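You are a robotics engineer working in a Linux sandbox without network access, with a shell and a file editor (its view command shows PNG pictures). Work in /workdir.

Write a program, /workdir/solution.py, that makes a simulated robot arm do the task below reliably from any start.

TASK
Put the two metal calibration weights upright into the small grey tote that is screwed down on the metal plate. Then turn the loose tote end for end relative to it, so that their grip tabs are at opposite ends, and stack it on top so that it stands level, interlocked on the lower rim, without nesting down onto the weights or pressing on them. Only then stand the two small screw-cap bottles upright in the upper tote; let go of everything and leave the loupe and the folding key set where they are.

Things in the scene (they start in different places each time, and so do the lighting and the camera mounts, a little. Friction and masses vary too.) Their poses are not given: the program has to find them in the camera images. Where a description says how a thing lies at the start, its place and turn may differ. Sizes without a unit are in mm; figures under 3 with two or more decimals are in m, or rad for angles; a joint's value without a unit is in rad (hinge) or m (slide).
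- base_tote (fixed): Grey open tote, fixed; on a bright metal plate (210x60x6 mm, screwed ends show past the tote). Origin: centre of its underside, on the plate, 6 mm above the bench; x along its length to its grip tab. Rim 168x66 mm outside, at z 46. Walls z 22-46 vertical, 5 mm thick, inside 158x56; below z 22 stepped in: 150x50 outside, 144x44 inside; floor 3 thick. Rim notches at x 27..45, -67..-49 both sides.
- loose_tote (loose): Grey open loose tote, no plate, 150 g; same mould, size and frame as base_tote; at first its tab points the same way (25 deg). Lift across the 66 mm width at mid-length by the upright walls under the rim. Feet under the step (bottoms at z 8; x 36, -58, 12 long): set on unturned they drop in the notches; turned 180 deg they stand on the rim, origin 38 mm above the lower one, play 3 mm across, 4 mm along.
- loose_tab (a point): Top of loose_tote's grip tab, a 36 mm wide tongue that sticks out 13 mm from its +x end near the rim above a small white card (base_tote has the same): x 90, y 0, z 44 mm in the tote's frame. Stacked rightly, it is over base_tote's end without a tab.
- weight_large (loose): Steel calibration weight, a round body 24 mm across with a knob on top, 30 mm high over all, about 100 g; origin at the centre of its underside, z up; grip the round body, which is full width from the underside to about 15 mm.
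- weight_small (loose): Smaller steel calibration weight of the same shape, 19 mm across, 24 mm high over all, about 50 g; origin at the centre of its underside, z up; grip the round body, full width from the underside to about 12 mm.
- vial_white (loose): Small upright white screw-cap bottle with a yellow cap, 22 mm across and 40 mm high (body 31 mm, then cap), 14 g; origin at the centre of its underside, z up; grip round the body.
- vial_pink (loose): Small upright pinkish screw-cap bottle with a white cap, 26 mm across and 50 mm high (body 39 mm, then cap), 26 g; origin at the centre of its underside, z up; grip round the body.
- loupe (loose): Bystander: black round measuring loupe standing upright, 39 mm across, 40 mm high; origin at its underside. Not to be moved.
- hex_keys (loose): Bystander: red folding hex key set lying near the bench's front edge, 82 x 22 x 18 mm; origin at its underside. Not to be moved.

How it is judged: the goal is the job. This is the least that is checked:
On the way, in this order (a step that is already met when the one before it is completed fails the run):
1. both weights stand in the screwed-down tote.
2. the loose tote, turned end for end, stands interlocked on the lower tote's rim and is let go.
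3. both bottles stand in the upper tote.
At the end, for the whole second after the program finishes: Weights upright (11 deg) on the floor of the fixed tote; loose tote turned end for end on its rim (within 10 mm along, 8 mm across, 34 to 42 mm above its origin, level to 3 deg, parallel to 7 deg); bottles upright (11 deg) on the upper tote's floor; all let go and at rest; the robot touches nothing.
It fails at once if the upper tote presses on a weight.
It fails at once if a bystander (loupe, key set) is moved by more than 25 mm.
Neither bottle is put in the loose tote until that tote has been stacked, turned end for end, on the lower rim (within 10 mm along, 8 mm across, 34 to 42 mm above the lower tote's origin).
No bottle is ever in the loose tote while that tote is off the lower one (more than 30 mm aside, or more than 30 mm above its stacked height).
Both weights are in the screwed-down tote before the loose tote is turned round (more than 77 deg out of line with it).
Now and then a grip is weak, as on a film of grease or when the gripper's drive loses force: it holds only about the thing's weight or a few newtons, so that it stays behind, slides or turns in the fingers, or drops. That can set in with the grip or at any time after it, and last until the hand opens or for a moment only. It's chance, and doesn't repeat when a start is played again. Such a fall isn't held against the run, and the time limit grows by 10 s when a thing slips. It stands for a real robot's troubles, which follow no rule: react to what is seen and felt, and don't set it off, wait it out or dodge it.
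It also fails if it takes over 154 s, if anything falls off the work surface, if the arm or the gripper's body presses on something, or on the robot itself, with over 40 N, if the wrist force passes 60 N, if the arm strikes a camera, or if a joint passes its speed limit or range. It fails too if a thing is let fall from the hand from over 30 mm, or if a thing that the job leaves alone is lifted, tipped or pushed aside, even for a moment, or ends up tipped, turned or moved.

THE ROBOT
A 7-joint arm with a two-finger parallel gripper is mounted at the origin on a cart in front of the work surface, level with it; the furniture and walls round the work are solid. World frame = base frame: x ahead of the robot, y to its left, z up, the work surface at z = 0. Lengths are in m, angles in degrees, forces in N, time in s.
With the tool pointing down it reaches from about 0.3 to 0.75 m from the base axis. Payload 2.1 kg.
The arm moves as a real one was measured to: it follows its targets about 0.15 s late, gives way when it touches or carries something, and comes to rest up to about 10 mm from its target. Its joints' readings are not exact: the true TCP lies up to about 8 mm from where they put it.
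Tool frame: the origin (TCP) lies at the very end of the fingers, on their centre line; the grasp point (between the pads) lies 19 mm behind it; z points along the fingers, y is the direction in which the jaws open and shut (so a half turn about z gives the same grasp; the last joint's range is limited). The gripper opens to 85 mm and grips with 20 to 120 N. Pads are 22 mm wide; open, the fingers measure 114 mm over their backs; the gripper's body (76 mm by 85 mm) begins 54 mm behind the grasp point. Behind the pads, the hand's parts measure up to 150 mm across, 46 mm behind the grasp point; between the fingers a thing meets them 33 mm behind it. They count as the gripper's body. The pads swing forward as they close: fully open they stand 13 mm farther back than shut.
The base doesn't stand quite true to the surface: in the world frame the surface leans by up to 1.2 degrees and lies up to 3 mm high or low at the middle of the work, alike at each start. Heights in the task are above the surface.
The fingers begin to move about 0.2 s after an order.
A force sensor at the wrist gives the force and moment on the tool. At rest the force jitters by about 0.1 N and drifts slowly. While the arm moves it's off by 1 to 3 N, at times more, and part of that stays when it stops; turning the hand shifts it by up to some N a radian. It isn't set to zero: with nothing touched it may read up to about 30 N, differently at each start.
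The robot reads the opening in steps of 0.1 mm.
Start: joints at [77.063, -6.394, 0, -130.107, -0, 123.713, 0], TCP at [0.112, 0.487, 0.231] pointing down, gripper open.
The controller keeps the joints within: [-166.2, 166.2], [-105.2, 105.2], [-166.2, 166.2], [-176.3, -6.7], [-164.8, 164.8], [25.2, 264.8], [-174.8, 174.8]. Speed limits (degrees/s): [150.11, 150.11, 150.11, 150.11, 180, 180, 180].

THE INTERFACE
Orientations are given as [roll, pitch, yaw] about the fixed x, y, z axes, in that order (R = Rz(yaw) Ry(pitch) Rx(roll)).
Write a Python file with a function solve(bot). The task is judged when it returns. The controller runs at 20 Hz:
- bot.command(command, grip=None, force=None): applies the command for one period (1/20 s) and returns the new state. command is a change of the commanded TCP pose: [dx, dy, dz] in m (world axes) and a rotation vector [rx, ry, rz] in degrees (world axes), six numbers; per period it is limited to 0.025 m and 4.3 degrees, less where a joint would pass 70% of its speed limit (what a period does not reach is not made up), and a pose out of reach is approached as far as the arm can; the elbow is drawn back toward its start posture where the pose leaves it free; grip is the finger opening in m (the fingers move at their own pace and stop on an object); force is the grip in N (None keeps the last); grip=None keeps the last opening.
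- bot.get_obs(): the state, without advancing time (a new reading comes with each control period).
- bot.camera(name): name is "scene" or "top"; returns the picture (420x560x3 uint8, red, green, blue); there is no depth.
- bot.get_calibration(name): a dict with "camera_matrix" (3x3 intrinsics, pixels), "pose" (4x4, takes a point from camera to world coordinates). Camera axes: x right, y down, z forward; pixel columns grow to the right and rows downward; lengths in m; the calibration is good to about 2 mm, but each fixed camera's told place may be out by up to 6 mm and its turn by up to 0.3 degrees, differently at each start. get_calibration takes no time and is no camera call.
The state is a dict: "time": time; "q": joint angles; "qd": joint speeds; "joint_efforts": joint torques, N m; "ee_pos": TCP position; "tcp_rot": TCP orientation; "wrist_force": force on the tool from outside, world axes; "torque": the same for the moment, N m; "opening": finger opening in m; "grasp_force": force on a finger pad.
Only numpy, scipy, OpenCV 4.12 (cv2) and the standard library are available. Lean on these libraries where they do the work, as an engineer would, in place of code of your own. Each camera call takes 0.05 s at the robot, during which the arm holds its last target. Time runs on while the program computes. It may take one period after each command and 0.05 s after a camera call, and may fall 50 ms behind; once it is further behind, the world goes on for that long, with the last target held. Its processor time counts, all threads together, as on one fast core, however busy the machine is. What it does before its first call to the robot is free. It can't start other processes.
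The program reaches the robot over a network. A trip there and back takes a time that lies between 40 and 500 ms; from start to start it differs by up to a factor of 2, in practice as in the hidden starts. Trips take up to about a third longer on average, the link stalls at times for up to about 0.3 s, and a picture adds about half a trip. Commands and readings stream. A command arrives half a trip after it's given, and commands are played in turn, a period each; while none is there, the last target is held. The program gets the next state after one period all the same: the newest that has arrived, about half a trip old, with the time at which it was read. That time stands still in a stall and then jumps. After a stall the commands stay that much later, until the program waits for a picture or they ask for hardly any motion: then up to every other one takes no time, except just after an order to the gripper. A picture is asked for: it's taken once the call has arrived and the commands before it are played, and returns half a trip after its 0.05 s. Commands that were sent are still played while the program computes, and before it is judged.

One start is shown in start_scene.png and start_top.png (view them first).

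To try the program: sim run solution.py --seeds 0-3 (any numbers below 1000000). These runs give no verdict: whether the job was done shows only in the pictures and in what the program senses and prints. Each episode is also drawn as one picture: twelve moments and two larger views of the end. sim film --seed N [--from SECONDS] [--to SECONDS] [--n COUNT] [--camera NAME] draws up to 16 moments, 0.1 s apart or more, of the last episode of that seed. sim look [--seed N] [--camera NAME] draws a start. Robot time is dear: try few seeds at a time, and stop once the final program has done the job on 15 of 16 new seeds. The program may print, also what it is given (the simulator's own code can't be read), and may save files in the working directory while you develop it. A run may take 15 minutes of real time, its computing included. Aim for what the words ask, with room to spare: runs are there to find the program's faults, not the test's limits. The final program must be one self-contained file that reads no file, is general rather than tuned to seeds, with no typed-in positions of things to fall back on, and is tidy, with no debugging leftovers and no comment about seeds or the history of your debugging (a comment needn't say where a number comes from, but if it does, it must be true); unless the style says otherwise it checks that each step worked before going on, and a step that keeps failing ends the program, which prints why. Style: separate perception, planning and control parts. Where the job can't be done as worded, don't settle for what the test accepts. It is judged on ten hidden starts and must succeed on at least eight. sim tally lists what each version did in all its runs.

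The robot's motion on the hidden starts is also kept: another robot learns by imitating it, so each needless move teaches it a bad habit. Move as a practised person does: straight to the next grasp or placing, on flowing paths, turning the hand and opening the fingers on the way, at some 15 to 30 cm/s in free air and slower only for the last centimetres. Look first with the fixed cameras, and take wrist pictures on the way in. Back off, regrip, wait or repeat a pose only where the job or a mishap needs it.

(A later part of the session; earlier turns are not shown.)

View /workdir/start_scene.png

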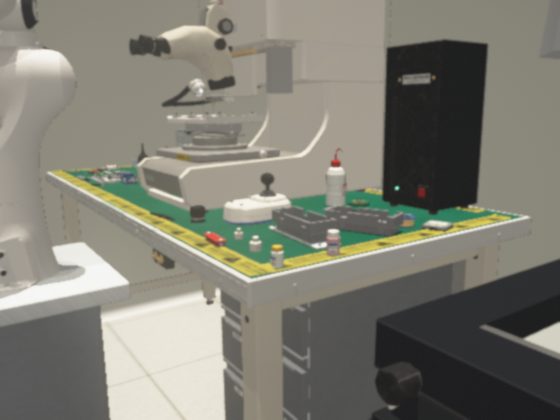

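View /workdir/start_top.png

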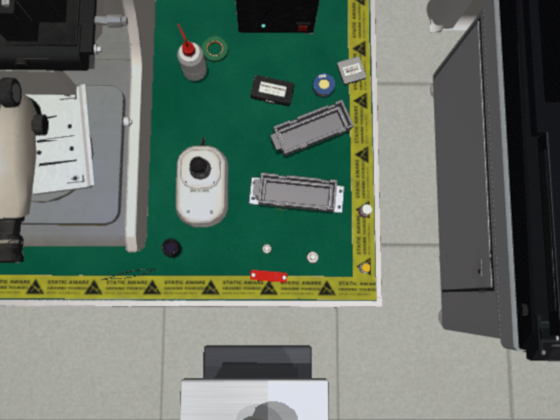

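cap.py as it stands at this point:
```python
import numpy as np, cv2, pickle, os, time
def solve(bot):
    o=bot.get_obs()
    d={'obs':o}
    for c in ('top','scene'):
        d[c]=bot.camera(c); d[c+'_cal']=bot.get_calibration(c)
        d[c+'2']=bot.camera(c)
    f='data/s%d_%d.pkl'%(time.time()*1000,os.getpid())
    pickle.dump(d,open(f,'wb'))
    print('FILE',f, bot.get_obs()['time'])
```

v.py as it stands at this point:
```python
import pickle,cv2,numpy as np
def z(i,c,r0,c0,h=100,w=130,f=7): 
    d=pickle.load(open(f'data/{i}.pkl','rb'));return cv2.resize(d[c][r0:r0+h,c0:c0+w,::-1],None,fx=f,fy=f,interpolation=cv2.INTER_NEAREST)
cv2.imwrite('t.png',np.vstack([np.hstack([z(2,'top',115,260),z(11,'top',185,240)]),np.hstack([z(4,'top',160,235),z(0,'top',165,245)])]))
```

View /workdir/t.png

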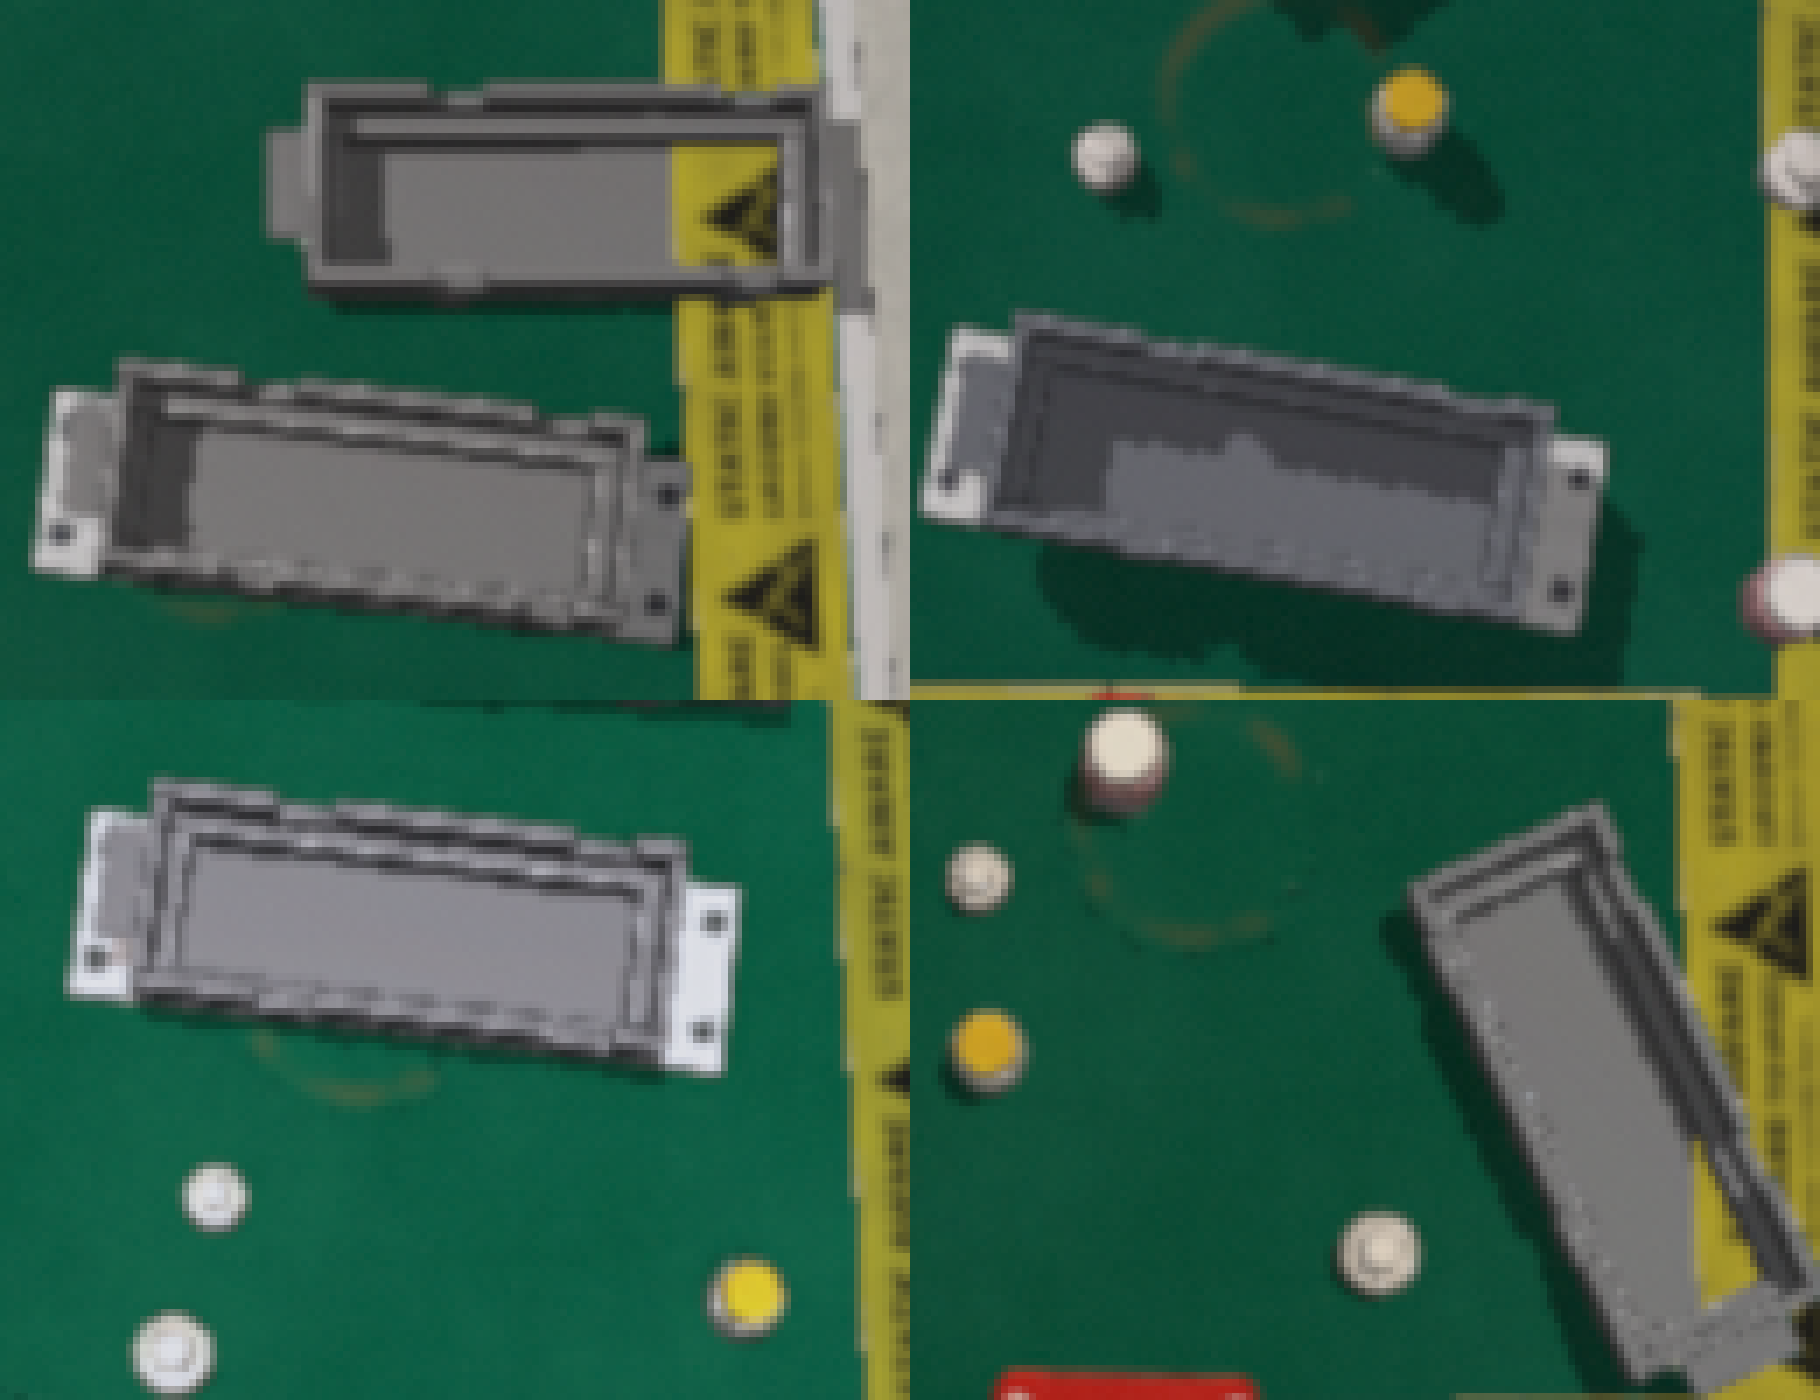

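```bash
cd /workdir; sim run cap.py --seeds 14-43 > o.txt; awk '/^seed/{s=$2; sub(":","",s)} /FILE/{print "mv",$2,"data/"s".pkl"}' o.txt | sh
cat > v.py <<'E'
import pickle,cv2,numpy as np
T=[]
for i in range(14,44):
    d=pickle.load(open(f'data/{i}.pkl','rb'))
    T.append(cv2.resize(d['top'][60:320,160:400,::-1],None,fx=1.4,fy=1.4,interpolation=cv2.INTER_CUBIC))
    cv2.putText(T[-1],str(i),(5,20),0,.6,(0,0,255),2)
cv2.imwrite('t.png',np.vstack([np.hstack(T[i*6:i*6+6]) for i in range(5)]))
E
python3 v.py
```

View /workdir/t.png

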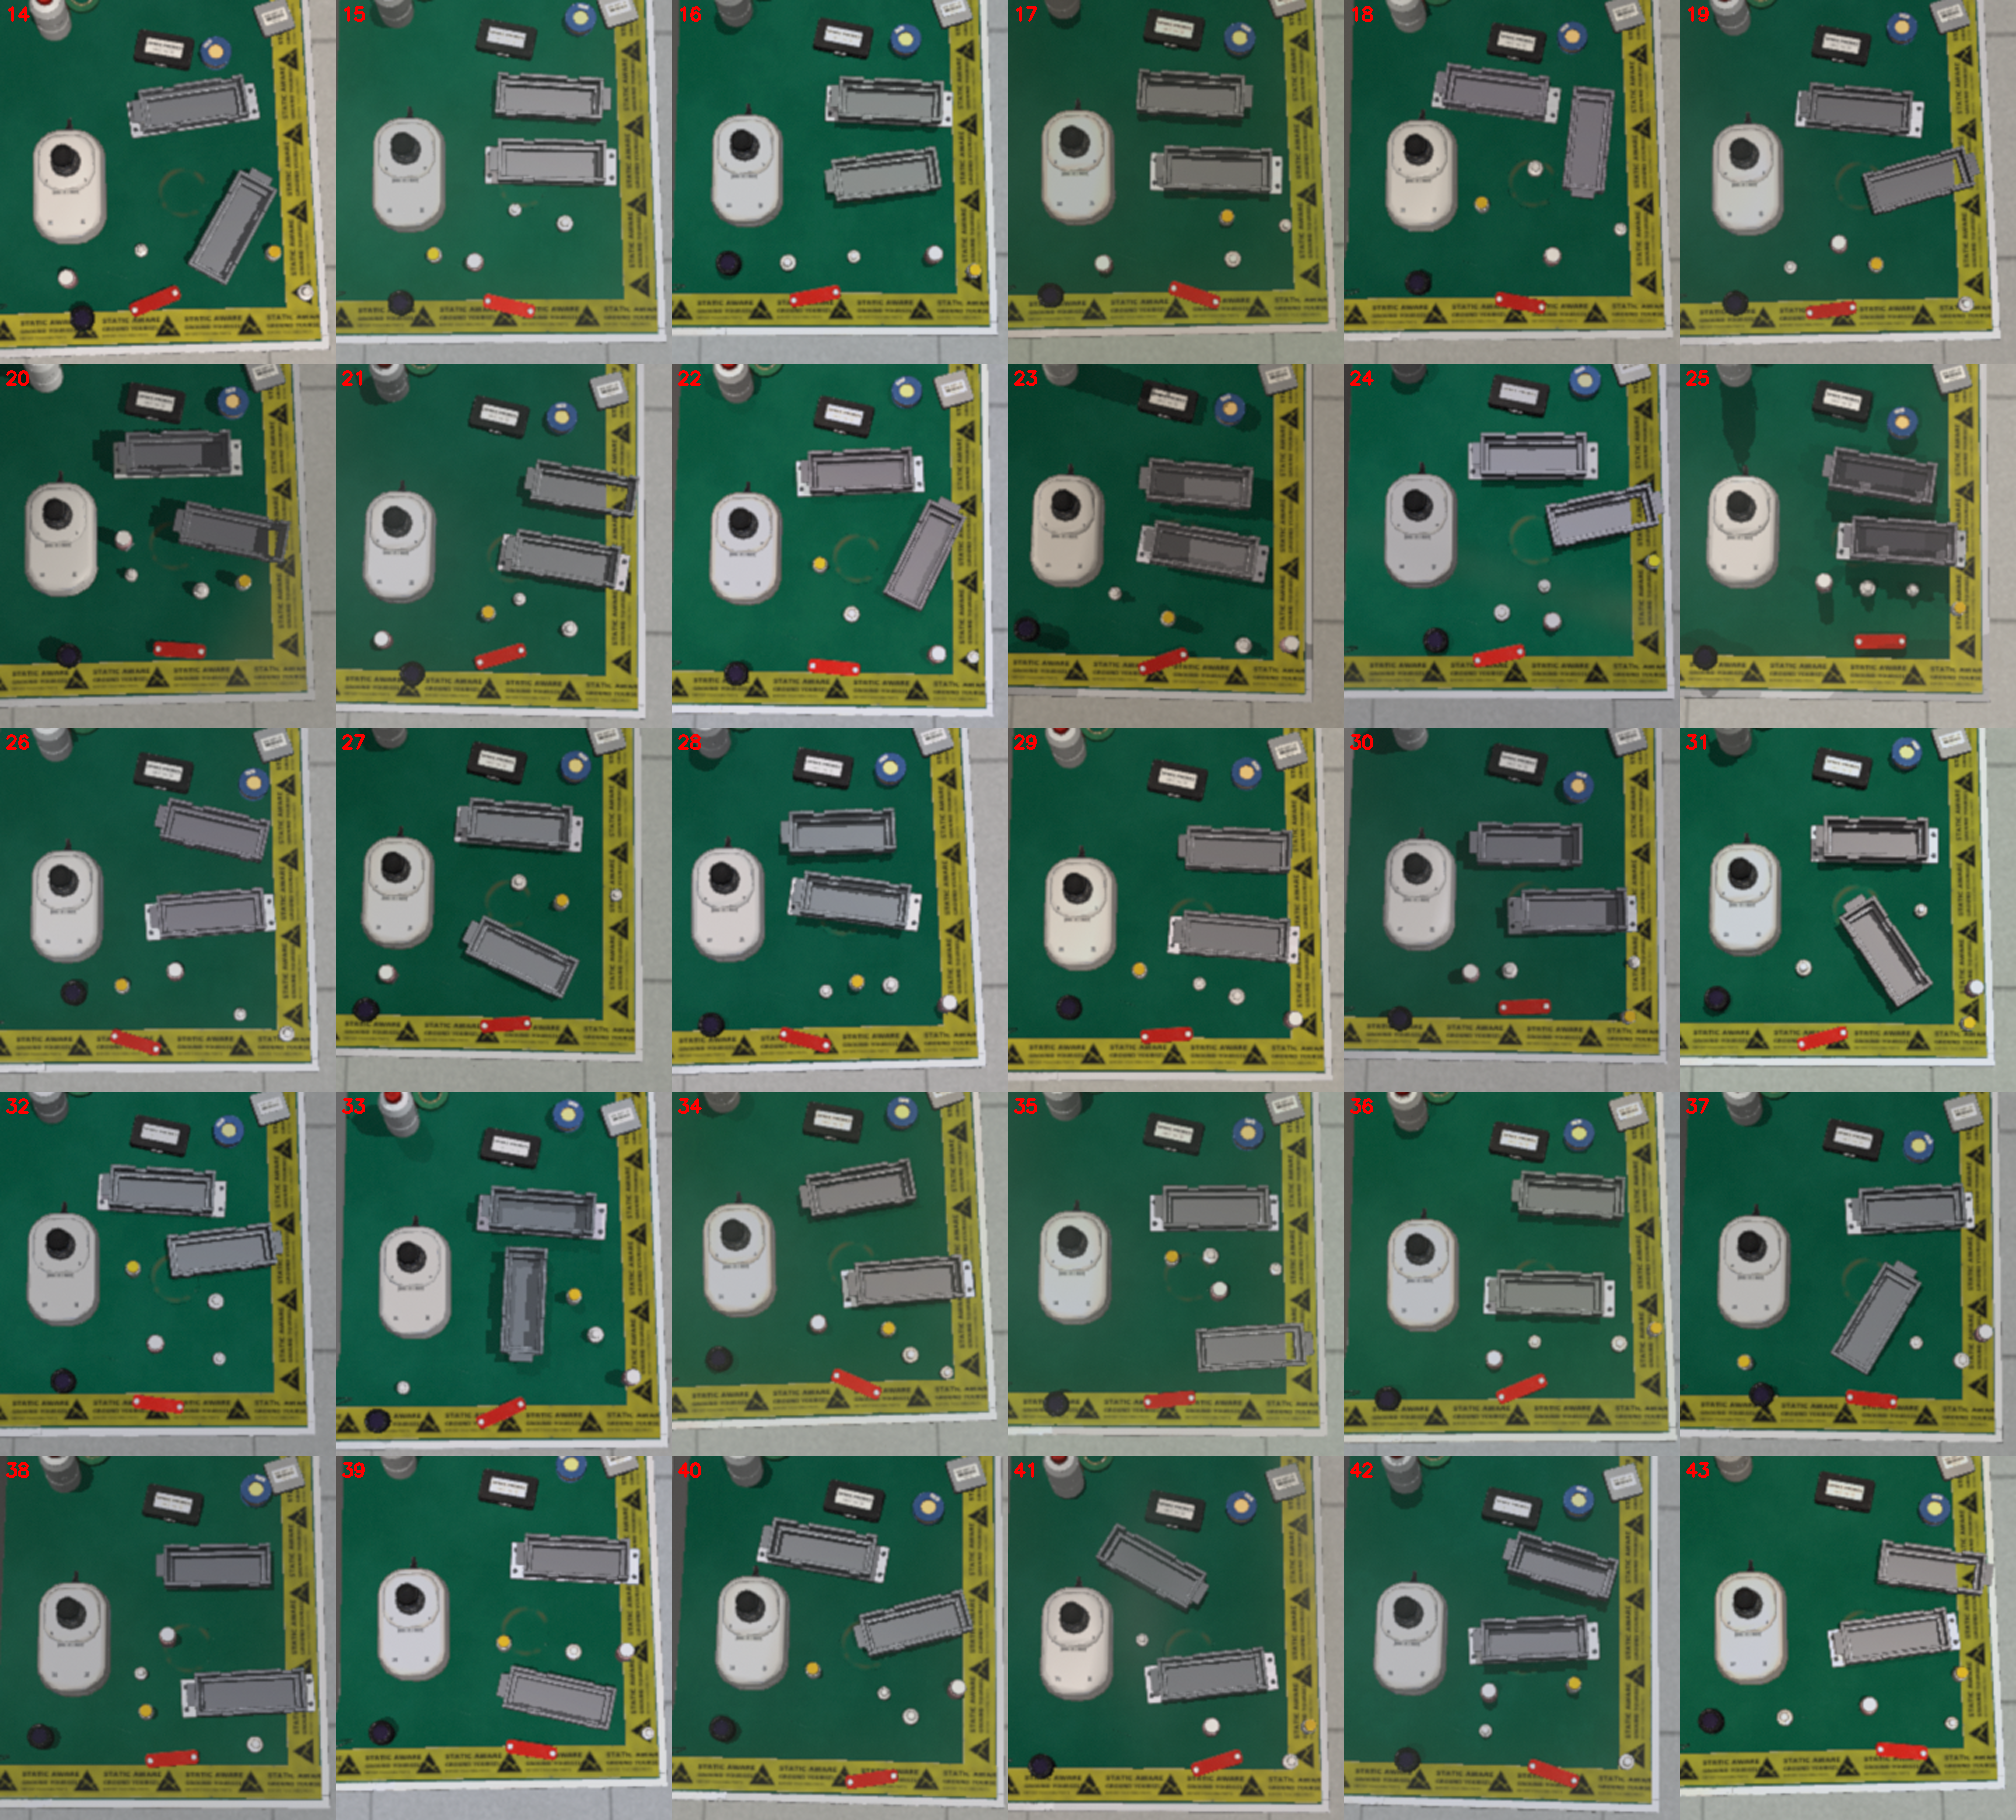

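```bash
cd /workdir; cat > p1.py <<'E'
import itertools
from dataclasses import dataclass

import cv2
import numpy as np
from scipy import ndimage
from scipy.optimize import linear_sum_assignment
from scipy.spatial.transform import Rotation

cv2.setNumThreads(1)

# --------------------------------------------------------------------------
# Geometry.  Poses are 4x4 matrices in the bench frame (surface at z = 0);
# a twist is a shift and a small turn about the moved frame's own origin.
# --------------------------------------------------------------------------

MM = 1e-3


def make_pose(position=(0, 0, 0), rotation=np.eye(3)):
    pose = np.eye(4)
    pose[:3, :3], pose[:3, 3] = rotation, position
    return pose


def turn(axis, angle):
    return Rotation.from_euler(axis, angle).as_matrix()


def flat_pose(x, y, z=0.0, yaw=0.0):
    return make_pose((x, y, z), turn("z", yaw))


def yaw_of(pose):
    return np.arctan2(pose[1, 0], pose[0, 0])


def tilt_of(pose):
    return np.arccos(min(1.0, abs(pose[2, 2])))


def wrap(angle):
    return (angle + np.pi) % (2 * np.pi) - np.pi


def unit(vector):
    return vector / np.linalg.norm(vector)


def apply(pose, points):
    return np.asarray(points) @ pose[:3, :3].T + pose[:3, 3]


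def moved(pose, twist):
    return make_pose(pose[:3, 3] + twist[:3], Rotation.from_rotvec(twist[3:]).as_matrix() @ pose[:3, :3])


def twist_between(start, end):
    return np.r_[end[:3, 3] - start[:3, 3], Rotation.from_matrix(end[:3, :3] @ start[:3, :3].T).as_rotvec()]


# The bench's height and lean in the robot's base frame.
BASE_FROM_BENCH = make_pose((0, 0, 0), np.eye(3))
BENCH_FROM_BASE = np.linalg.inv(BASE_FROM_BENCH)

LINKS = [(0, .333, 0), (0, 0, -90), (0, .316, 90), (.0825, 0, 90),
         (-.0825, .384, -90), (0, 0, 90), (.088, 0, 90)]  # modified DH: a, d, alpha
TOOL_LENGTH = 0.2804


def arm_frames(joints):
    """The seven joint frames and the tool frame for joint angles in degrees."""
    frames = [BENCH_FROM_BASE]
    for (a, d, alpha), angle in zip(LINKS, np.radians(joints)):
        ca, sa, c, s = np.cos(np.radians(alpha)), np.sin(np.radians(alpha)), np.cos(angle), np.sin(angle)
        frames.append(frames[-1] @ [[c, -s, 0, a], [s * ca, c * ca, -sa, -d * sa],
                                    [s * sa, c * sa, ca, d * ca], [0, 0, 0, 1]])
    return frames[1:] + [frames[-1] @ make_pose((0, 0, TOOL_LENGTH))]


def jacobian(frames, point):
    """Twist at a point of the hand per radian of each joint."""
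    axes = np.array([f[:3, 2] for f in frames[:7]])
    origins = np.array([f[:3, 3] for f in frames[:7]])
    return np.vstack([np.cross(axes, point - origins).T, axes.T])


# --------------------------------------------------------------------------
# Perception: solid models, drawn over a background and fitted to pictures
# --------------------------------------------------------------------------

def rectangle(x0, x1, y0, y1):
    return np.array([(x0, y0), (x1, y0), (x1, y1), (x0, y1)], float)


def circle(radius, sides=16):
    angles = np.arange(sides) * 2 * np.pi / sides
    return radius * (1 + 1.64 / sides ** 2) * np.c_[np.cos(angles), np.sin(angles)]


class Solid:
    """A stack of prisms (sizes in mm) whose faces are grouped into paints of one colour each."""

    def __init__(self):
        self.points, self.faces, self.normals, self.layers, self.paint, self.paints = [], [], [], [], [], []

    def add(self, outline, z0, z1, top, side, facets=False, frame=np.eye(4), layer=None):
        """Add a prism with an anticlockwise outline; with facets, each side direction has its own paint."""
        n, first = len(outline), len(self.points)
        self.points += list(apply(frame, MM * np.array([(*p, z) for z in (z0, z1) for p in outline])))
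        layer = z0 if layer is None else layer
        faces = [(range(n), (0, 0, -1), side, layer), (range(n, 2 * n), (0, 0, 1), top, layer + 0.01)]
        for i in range(n):
            j = (i + 1) % n
            dx, dy = outline[j] - outline[i]
            paint = f"{side}{round(np.arctan2(dy, dx) * 2 / np.pi) % 4}" if facets else side
            faces.append(((i, j, j + n, i + n), (dy, -dx, 0), paint, layer))
        for corners, normal, paint, order in faces:
            if paint not in self.paints:
                self.paints.append(paint)
            self.faces.append(first + np.array(corners))
            self.normals.append(frame[:3, :3] @ normal)
            self.paint.append(self.paints.index(paint) + 1)
            self.layers.append(order)
        return self

    def done(self):
        self.points, self.normals, self.layers = map(np.array, (self.points, self.normals, self.layers))
        self.centres = np.array([self.points[f].mean(0) for f in self.faces])
        return self


def tote_solid(plate):
    solid = Solid()

    def box(x0, x1, y0, y1, z0, z1, top="top", side="wall"):
        solid.add(rectangle(x0, x1, y0, y1), z0, z1, top, side, facets=True)

    def ring(outer, inner, z0, z1, spans=None):
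        (a, b), (c, d) = outer, inner
        box(c, a, -b, b, z0, z1)
        box(-a, -c, -b, b, z0, z1)
        for x0, x1 in spans or [(-c, c)]:
            box(x0, x1, d, b, z0, z1)
            box(x0, x1, -b, -d, z0, z1)

    if plate:
        solid.add(rectangle(0, 105, -30, 30), -6, 0, "plate_a", "plate_edge")
        solid.add(rectangle(-105, 0, -30, 30), -6, 0, "plate_b", "plate_edge")
    box(-75, 75, -25, 25, 0, 3, top="floor")
    ring((75, 25), (72, 22), 3, 22)
    ring((84, 33), (72, 22), 22, 24)
    ring((84, 33), (79, 28), 24, 32)
    ring((84, 33), (79, 28), 32, 46, spans=[(-79, -67), (-49, 27), (45, 79)])
    solid.add(rectangle(84, 97, -18, 18), 41, 44, "top", "wall", facets=True, layer=32)
    return solid.done()


def round_solid(*sections):
    solid = Solid()
    for diameter, z0, z1, top, side in sections:
        solid.add(circle(diameter / 2), z0, z1, top, side)
    return solid.done()


@dataclass
class Kind:
    """One of the four small round things."""
    diameter: float
    height: float
    grip_height: float  # of the finger tips above its underside
    solid: Solid


KINDS = {
    "weight_large": Kind(24 * MM, 30 * MM, 4.5 * MM, round_solid(
        (24, 0, 19, "steel", "flank"), (9, 19, 24, "steel", "flank"), (14, 24, 30, "steel", "flank"))),
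    "weight_small": Kind(19 * MM, 24 * MM, 4 * MM, round_solid(
        (19, 0, 15, "steel", "flank"), (7, 15, 19, "steel", "flank"), (11, 19, 24, "steel", "flank"))),
    "vial_white": Kind(22 * MM, 40 * MM, 11 * MM, round_solid(
        (22, 0, 31, "white", "flank"), (18, 31, 40, "yellow", "ochre"))),
    "vial_pink": Kind(26 * MM, 50 * MM, 14 * MM, round_solid(
        (26, 0, 39, "pink", "dusky"), (22, 39, 50, "white", "flank"))),
}
BASE_TOTE, LOOSE_TOTE = tote_solid(plate=True), tote_solid(plate=False)
PLATE, FLOOR, RIM, STACK_RISE, TOTE_WIDTH = 6 * MM, 3 * MM, 46 * MM, 38 * MM, 66 * MM

SHIFTS = np.eye(6)[:3] * MM  # search directions for fits, each moving an outline by about a millimetre
TURNS = np.eye(6)[3:] * MM / 0.07
ON_BENCH = np.array([SHIFTS[0], SHIFTS[1], TURNS[2]])


class Camera:
    def __init__(self, calibration):
        self.matrix = np.array(calibration["camera_matrix"], float)
        self.pose = BENCH_FROM_BASE @ calibration["pose"]
        self.position = self.pose[:3, 3]

    def project(self, points):
        rays = (np.asarray(points) - self.position) @ self.pose[:3, :3] @ self.matrix.T
        return rays[..., :2] / rays[..., 2:]

    def on_plane(self, pixel, z):
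        ray = self.pose[:3, :3] @ np.linalg.solve(self.matrix, [*pixel, 1.0])
        return self.position + ray * (z - self.position[2]) / ray[2]

    def across(self, point):
        """Two directions square to the line of sight to a point, and that line."""
        sight = unit(point - self.position)
        right = unit(np.cross(self.pose[:3, 1], sight))
        return right, np.cross(sight, right), sight

    def outline(self, points, shape):
        """Mask of the convex hull of some points."""
        mask = np.zeros(shape[:2], np.uint8)
        cv2.fillConvexPoly(mask, cv2.convexHull(np.round(self.project(points)).astype(np.int32)), 1)
        return mask > 0


class Patch:
    """The part of one picture round a solid, compared with drawings of that solid."""
    OVERSAMPLE, LENS_BLUR = 4, 0.75

    def __init__(self, camera, picture, solid, pose, background=None, hidden=None, margin=6):
        self.camera, self.solid = camera, solid
        pixels = camera.project(apply(pose, solid.points))
        size = picture.shape[1::-1]
        self.corner = np.clip(pixels.min(0).astype(int) - margin, 0, np.array(size) - 4)
        end = np.clip(pixels.max(0).astype(int) + margin + 1, self.corner + 4, size)
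        self.size = tuple(int(v) for v in end - self.corner)
        self.window = np.s_[self.corner[1]:end[1], self.corner[0]:end[0]]
        self.picture = picture[self.window].astype(np.float32)
        self.visible = np.ones(self.size[::-1]) if hidden is None else 1.0 - hidden[self.window]
        self.known_background = background is not None
        self.background = background[self.window].astype(np.float32) if self.known_background else None
        self.colours = self.weights = None

    def labels(self, pose):
        solid, k = self.solid, self.OVERSAMPLE
        eye = (self.camera.position - pose[:3, 3]) @ pose[:3, :3]
        to_eye = eye - solid.centres
        front = np.flatnonzero((to_eye * solid.normals).sum(1) > 0)
        order = front[np.lexsort((-np.linalg.norm(to_eye[front], axis=1), solid.layers[front]))]
        pixels = (self.camera.project(apply(pose, solid.points)) - self.corner + 0.5) * k - 0.5
        pixels = np.round(pixels * 16).astype(np.int32)
        labels = np.zeros((self.size[1] * k, self.size[0] * k), np.uint8)
        for face in order:
            cv2.fillConvexPoly(labels, pixels[solid.faces[face]], solid.paint[face], cv2.LINE_8, 4)
        return labels

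    def shrink(self, fine):
        small = cv2.resize(fine, self.size, interpolation=cv2.INTER_AREA).astype(np.float32)
        return cv2.GaussianBlur(small, (0, 0), self.LENS_BLUR)

    def draw(self, pose):
        table = np.zeros((256, 1, 4), np.uint8)
        table[1:len(self.colours) + 1, 0] = np.c_[np.clip(self.colours, 0, 255), [255] * len(self.colours)]
        layer = self.shrink(cv2.LUT(cv2.merge([self.labels(pose)] * 4), table))
        return layer[..., :3] + (1 - layer[..., 3:] / 255) * self.background

    def compare(self, pose, tolerance, palette=None):
        """Fit the paints' colours at this pose and return the differences from the picture."""
        labels = self.labels(pose)
        cover = np.stack([self.shrink(cv2.compare(labels, i + 1, cv2.CMP_EQ)) / 255
                          for i in range(len(self.solid.paints))], -1)
        self.alpha = cover.sum(-1)
        if not self.known_background:
            inside = ndimage.binary_dilation(self.alpha > 0.1)
            nearest = ndimage.distance_transform_edt(inside, return_distances=False, return_indices=True)
            self.background = self.picture[tuple(nearest)]
        wanted = (self.picture - (1 - self.alpha[..., None]) * self.background).reshape(-1, 3)
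        cover = cover.reshape(len(wanted), -1)
        weights = self.visible.ravel()
        if palette:
            usual, trust = np.array([palette[p] for p in self.solid.paints], float), 30.0
        else:
            usual = np.tile(weights @ wanted / (weights @ self.alpha.ravel() + 1e-6), (cover.shape[1], 1))
            trust = 0.3
        for _ in range(3):
            weighted = cover.T * weights
            self.colours = np.linalg.solve(weighted @ cover + trust * np.eye(len(usual)),
                                           weighted @ wanted + trust * usual)
            difference = wanted - cover @ self.colours
            self.squared = (difference ** 2).mean(1)
            weights = self.visible.ravel() / (1 + self.squared / tolerance ** 2)
        self.weights = weights
        return difference

    def misfit(self, tolerance=12.0):
        return float(self.visible.ravel() @ np.log1p(self.squared / tolerance ** 2))


def fit(patches, pose, directions, tolerances=(40, 30, 20, 14, 12, 12), palette=None, stiffness=0.0):
    """Robust Gauss-Newton fit of a pose along the given twists; returns the pose and the amounts moved."""
    start, amounts = pose, np.zeros(len(directions))
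    prior = np.diag(np.broadcast_to(stiffness, amounts.shape))
    for count, tolerance in enumerate(tolerances):
        normal, gradient = prior + 10 * np.eye(len(amounts)), -prior @ amounts
        for patch in patches:
            difference = patch.compare(pose, tolerance, palette).ravel()
            if count % 2 == 0:
                patch.slopes = np.array([(patch.draw(moved(pose, d)) - patch.draw(moved(pose, -d))).ravel() / 2
                                         for d in directions])
            weighted = patch.slopes * np.repeat(patch.weights, 3)
            normal += weighted @ patch.slopes.T
            gradient += weighted @ difference
        amounts += np.clip(1.4 * np.linalg.solve(normal, gradient), -3, 3)
        pose = moved(start, amounts @ directions)
    return pose, amounts


class Plan:
    """The top picture redrawn as a map of the arm's reach, at one height."""
    X0, Y0, SHAPE = 0.28, -0.34, (0.56, 0.62)

    def __init__(self, camera, picture, z, cell):
        self.z, self.cell = z, cell
        rows, cols = np.mgrid[:int(self.SHAPE[0] / cell), :int(self.SHAPE[1] / cell)]
        self.points = np.dstack([self.X0 + rows * cell, self.Y0 + cols * cell, np.full(rows.shape, z)])
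        self.pixels = camera.project(self.points).astype(np.float32)
        self.rgb = self.sample(picture)
        red, green, blue = self.rgb.transpose(2, 0, 1) + 4
        self.mat = np.clip((green / red - 1.15) / 0.35, 0, 1)
        self.yellow = np.clip((np.minimum(red, green) / blue - 1.3) / 0.6, 0, 1)
        self.neutral = (1 - self.mat) * (1 - self.yellow) * np.clip((1.7 - red / green) / 0.3, 0, 1)

    def sample(self, picture):
        return cv2.remap(picture.astype(np.float32), self.pixels, None, cv2.INTER_LINEAR,
                         borderMode=cv2.BORDER_REPLICATE)

    def offsets(self, reach):
        n = int(reach / self.cell)
        return np.mgrid[-n:n + 1, -n:n + 1] * self.cell

    @staticmethod
    def mean_over(layer, region):
        return cv2.filter2D(layer.astype(np.float32), -1, (region / region.sum()).astype(np.float32))


def find_totes(camera, picture, count):
    """Rough poses (x, y, yaw up to a half turn) of grey rectangles the size of a tote."""
    plan = Plan(camera, picture, 0.035, 4 * MM)
    grey = plan.neutral * (plan.rgb.mean(2) > 25)
    dx, dy = plan.offsets(0.11)
    yaws, scores = np.radians(np.arange(0, 180, 6)), []
    for yaw in yaws:
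        along, across = abs(dx * np.cos(yaw) + dy * np.sin(yaw)), abs(dy * np.cos(yaw) - dx * np.sin(yaw))
        inside = (along < 0.084) & (across < 0.033)
        beside = (along < 0.084) & (across > 0.037) & (across < 0.049)
        beyond = (along > 0.088) & (along < 0.118) & (across < 0.045)
        scores.append(plan.mean_over(grey, inside / inside.sum() - 0.75 * beside / beside.sum()
                                     - 0.2 * beyond / beyond.sum()) * 0.05)
    scores, found = np.array(scores), []
    for _ in range(count):
        k, row, col = np.unravel_index(scores.argmax(), scores.shape)
        found.append((*plan.points[row, col, :2], yaws[k], scores.max()))
        offset = plan.points - plan.points[row, col]
        scores[:, np.linalg.norm(offset, axis=2) < 0.065] = -1
    return found


def fit_tote(camera, picture, solid, x, y, z, yaw, hidden=None):
    """Fit a tote standing level at height z, tab at either end; returns the pose and both ends' misfits."""
    pose = flat_pose(x, y, z, yaw)
    patch = Patch(camera, picture, solid, pose, hidden=hidden, margin=13)
    trials = []
    for half_turn in (0, np.pi):
        trial, _ = fit([patch], pose @ flat_pose(0, 0, 0, half_turn), ON_BENCH, (40, 40, 30, 25, 20, 15, 12, 12))
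        trials.append((patch.misfit(), trial))
    trials.sort(key=lambda t: t[0])
    return trials[0][1], trials[0][0], trials[1][0]
E
cat > t1.py <<'E'
from p1 import *
import pickle,time,sys
T=[]
for i in range(44):
    d=pickle.load(open(f'data/{i}.pkl','rb'));cam=Camera(d['top_cal']);im=d['top']
    t=time.time();f=find_totes(cam,im,3);t1=time.time()
    s=f'{i} '+str(np.round([a[3] for a in f],2))
    big=cv2.resize(im,None,fx=2,fy=2,interpolation=cv2.INTER_CUBIC)
    for x,y,yaw,_ in f[:2]:
        r=[fit_tote(cam,im,S,x,y,z,yaw) for S,z in((BASE_TOTE,.006),(LOOSE_TOTE,0))]
        k=int(r[1][1]<r[0][1]);P=r[k][0]
        s+=' | %s %.0f %.0f, %.0f %.0f'%('BL'[k],*r[0][1:],*r[1][1:])+' d(%.1f %.1f %.1f)'%((P[0,3]-x)*1e3,(P[1,3]-y)*1e3,np.degrees(wrap(2*(yaw_of(P)-yaw))/2))
        pts=apply(P,MM*np.array([(84,33,46),(-84,33,46),(-84,-33,46),(84,-33,46),(97,0,44)]))
        cv2.polylines(big,[np.int32((cam.project(pts)*2+.5)*16)],True,(255,0,0) if k else (0,0,255),1,cv2.LINE_AA,4)
    print(s,'%.2f %.2f'%(t1-t,time.time()-t1))
    T.append(big[160:620,440:800,::-1])
T.append(T[0])
cv2.imwrite('t.png',cv2.resize(np.vstack([np.hstack(T[i*9:i*9+9]) for i in range(5)]),None,fx=.65,fy=.65,interpolation=cv2.INTER_AREA))
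E
export OPENBLAS_NUM_THREADS=1; python3 t1.py
```

View /workdir/t.png

```text
0 [0.9  0.86 0.86] | L 1657 2456, 1336 1915 d(-0.1 -0.0 -0.7) | L 2298 2317, 2132 2187 d(0.9 -4.7 -1.0) 0.05 0.55
1 [0.93 0.91 0.91] | L 942 1499, 748 1167 d(1.0 -2.5 2.6) | L 5139 5325, 4956 5139 d(1.5 -0.4 -0.6) 0.05 0.54
2 [0.92 0.88 0.85] | L 5803 6053, 5625 5777 d(-0.2 1.8 0.2) | L 2236 2532, 2203 2384 d(0.2 0.7 -2.2) 0.04 0.43
3 [0.99 0.91 0.7 ] | L 1042 2243, 1040 2023 d(-0.1 -5.2 1.3) | L 2535 2571, 2156 2174 d(0.5 -1.7 2.0) 0.05 0.57
4 [0.98 0.92 0.89] | L 1548 2701, 1237 2098 d(0.3 1.7 0.3) | L 5572 5869, 5462 5530 d(-0.2 0.2 -0.5) 0.06 0.44
5 [0.98 0.89 0.83] | L 1214 2209, 1125 1794 d(0.0 -0.4 1.0) | L 5045 5260, 4821 5021 d(-0.7 -0.1 -1.2) 0.04 0.43
6 [0.97 0.89 0.8 ] | L 836 1863, 724 1504 d(-1.0 -1.4 0.7) | L 2083 2260, 1991 2140 d(-0.3 -2.1 -2.1) 0.04 0.60
7 [0.97 0.92 0.84] | L 629 1655, 609 1251 d(-0.4 0.3 -2.5) | L 5174 5389, 4955 5075 d(-0.1 0.1 0.2) 0.04 0.56
8 [0.91 0.85 0.75] | L 2689 3034, 2575 2580 d(-0.2 2.4 -0.2) | L 1917 3052, 1482 2377 d(-0.1 -2.3 -2.0) 0.04 0.45
9 [0.97 0.91 0.84] | L 1375 2311, 1207 1930 d(-0.7 0.3 -2.0) | L 4990 5192, 4790 4930 d(0.2 0.8 -0.5) 0.04 0.54
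10 [0.94 0.91 0.88] | L 723 1655, 650 1322 d(1.4 -1.7 -2.3) | L 4033 4227, 3879 3971 d(2.5 0.7 -0.4) 0.04 0.48
11 [0.97 0.9  0.85] | L 1224 2077, 1139 1838 d(1.0 -2.1 -1.8) | L 2534 2567, 2341 2348 d(1.0 1.4 2.2) 0.05 0.64
12 [0.97 0.92 0.85] | L 689 1741, 595 1110 d(-2.8 3.6 -1.1) | L 4930 5163, 4747 4886 d(0.8 1.8 -0.5) 0.05 0.54
13 [0.91 0.89 0.84] | L 4301 4487, 4167 4322 d(1.9 1.4 -0.3) | L 1118 1854, 1111 1524 d(-1.8 1.7 0.3) 0.04 0.55
14 [0.97 0.86 0.84] | L 1387 2052, 1366 1679 d(-0.1 0.2 -0.4) | L 4774 4880, 4535 4719 d(1.7 4.5 0.5) 0.04 0.56
15 [0.94 0.91 0.91] | L 1371 2661, 1153 2146 d(0.6 5.2 -3.8) | L 4406 4538, 4155 4295 d(0.3 2.7 0.1) 0.05 0.45
16 [0.96 0.86 0.76] | L 1184 2263, 1056 1742 d(-1.4 -3.2 1.3) | L 2751 2935, 2333 2601 d(1.7 -7.9 -2.9) 0.05 0.44
17 [0.93 0.91 0.89] | L 1059 1959, 964 1567 d(-2.5 0.3 1.5) | L 4643 4773, 4408 4585 d(-0.3 2.3 -0.7) 0.05 0.45
18 [0.98 0.91 0.85] | L 716 1372, 660 1154 d(1.7 0.2 -1.4) | L 4897 5101, 4770 4894 d(1.4 3.3 -0.3) 0.05 0.46
19 [0.9  0.85 0.85] | L 964 1730, 844 1477 d(1.0 -3.0 -2.9) | L 4315 4539, 3695 3819 d(1.3 7.1 1.2) 0.04 0.48
20 [0.9  0.89 0.68] | B 2931 3017, 2962 2998 d(0.8 -2.7 0.7) | L 1386 1926, 1190 1675 d(-1.8 -6.7 -0.3) 0.04 0.43
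21 [0.88 0.85 0.84] | L 1923 2016, 1696 1770 d(0.6 -2.9 -2.5) | L 4277 4389, 4040 4215 d(1.4 5.2 -0.1) 0.04 0.44
22 [0.95 0.84 0.82] | L 1068 2010, 980 1465 d(-3.5 3.0 -1.8) | L 2582 2686, 2490 2524 d(0.1 0.3 3.0) 0.04 0.48
23 [0.93 0.88 0.71] | L 1467 2227, 1464 1872 d(1.2 -1.2 2.5) | L 2313 2518, 2275 2320 d(-0.1 2.4 -2.0) 0.04 0.49
24 [0.89 0.84 0.84] | L 3177 3416, 2683 3164 d(1.8 -7.1 -0.1) | L 1774 1783, 1483 1488 d(3.3 1.3 0.9) 0.05 0.43
25 [0.94 0.9  0.83] | L 1323 2052, 1167 1697 d(0.3 -2.5 -2.0) | L 2601 2723, 2513 2556 d(-0.1 -3.0 -2.2) 0.05 0.45
26 [0.95 0.92 0.9 ] | L 935 1865, 538 1306 d(-1.5 -3.0 -1.7) | L 4961 5216, 4856 4958 d(0.2 3.0 -0.5) 0.04 0.46
27 [0.98 0.83 0.75] | L 906 1955, 852 1431 d(0.2 0.9 -0.0) | L 2347 2509, 2110 2451 d(0.3 -5.8 -3.2) 0.04 0.50
28 [0.98 0.87 0.82] | L 1586 2636, 1465 2127 d(-1.5 -2.3 0.9) | L 2973 3113, 2881 2985 d(-0.3 -0.0 3.0) 0.04 0.44
29 [0.97 0.92 0.9 ] | L 1260 2080, 902 1548 d(-0.7 -1.9 -2.1) | L 5113 5300, 4910 5039 d(0.3 -0.1 -0.8) 0.04 0.41
30 [0.99 0.91 0.84] | L 1345 2045, 1196 1707 d(-0.0 -1.9 0.3) | L 1953 2009, 1558 1680 d(0.7 -1.5 2.0) 0.04 0.40
31 [0.95 0.92 0.86] | L 1675 2918, 1598 2412 d(-2.7 -1.6 3.0) | L 5154 5329, 4938 5064 d(0.6 1.0 -0.5) 0.04 0.51
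32 [0.96 0.84 0.72] | L 1124 1968, 1000 1694 d(0.8 2.4 1.1) | L 2367 2768, 1913 2356 d(2.0 -8.3 -3.6) 0.04 0.45
33 [0.95 0.91 0.86] | L 1940 2621, 1910 2285 d(2.5 -1.7 2.5) | L 3850 3991, 3550 3671 d(2.4 -1.4 -0.4) 0.05 0.45
34 [0.94 0.88 0.71] | L 1068 1971, 969 1614 d(0.5 -1.3 2.3) | L 2087 2341, 1650 1853 d(1.4 -6.5 3.3) 0.05 0.46
35 [0.92 0.9  0.89] | L 5126 5404, 4946 5108 d(-1.6 2.4 -0.3) | L 2021 2107, 1833 1844 d(0.4 -1.9 0.7) 0.05 0.44
36 [0.92 0.89 0.84] | L 1570 2275, 1121 1667 d(1.7 -1.5 2.0) | L 2077 2227, 1665 1768 d(-2.1 -7.8 -1.9) 0.05 0.44
37 [0.98 0.92 0.86] | L 773 1489, 739 1223 d(-1.4 -0.3 0.1) | L 4895 5145, 4769 4870 d(-0.3 1.5 -0.8) 0.05 0.53
38 [0.98 0.91 0.88] | L 1204 2174, 1040 1803 d(0.2 -1.5 0.9) | L 4905 5152, 4741 4835 d(-0.1 4.9 0.4) 0.04 0.43
39 [0.97 0.83 0.72] | L 1392 2441, 1337 1974 d(0.9 -0.3 -1.2) | L 2805 2842, 2665 2762 d(1.0 0.4 -3.5) 0.04 0.47
40 [0.93 0.82 0.81] | L 1369 2270, 1069 1770 d(1.1 -2.6 -2.5) | L 1851 1851, 1564 1568 d(0.3 -0.8 0.2) 0.04 0.52
41 [0.96 0.91 0.9 ] | L 563 1367, 450 1060 d(2.4 1.1 0.4) | L 5157 5334, 5014 5159 d(1.3 1.1 -0.4) 0.04 0.58
42 [0.91 0.88 0.73] | L 1642 2555, 1288 1959 d(-0.2 0.6 -3.2) | L 2586 2735, 2491 2579 d(1.1 0.7 -1.5) 0.04 0.49
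43 [0.92 0.89 0.85] | L 5121 5329, 4885 4944 d(0.5 0.9 -0.6) | L 1737 2350, 1425 1929 d(-0.5 0.5 1.3) 0.05 0.48
```

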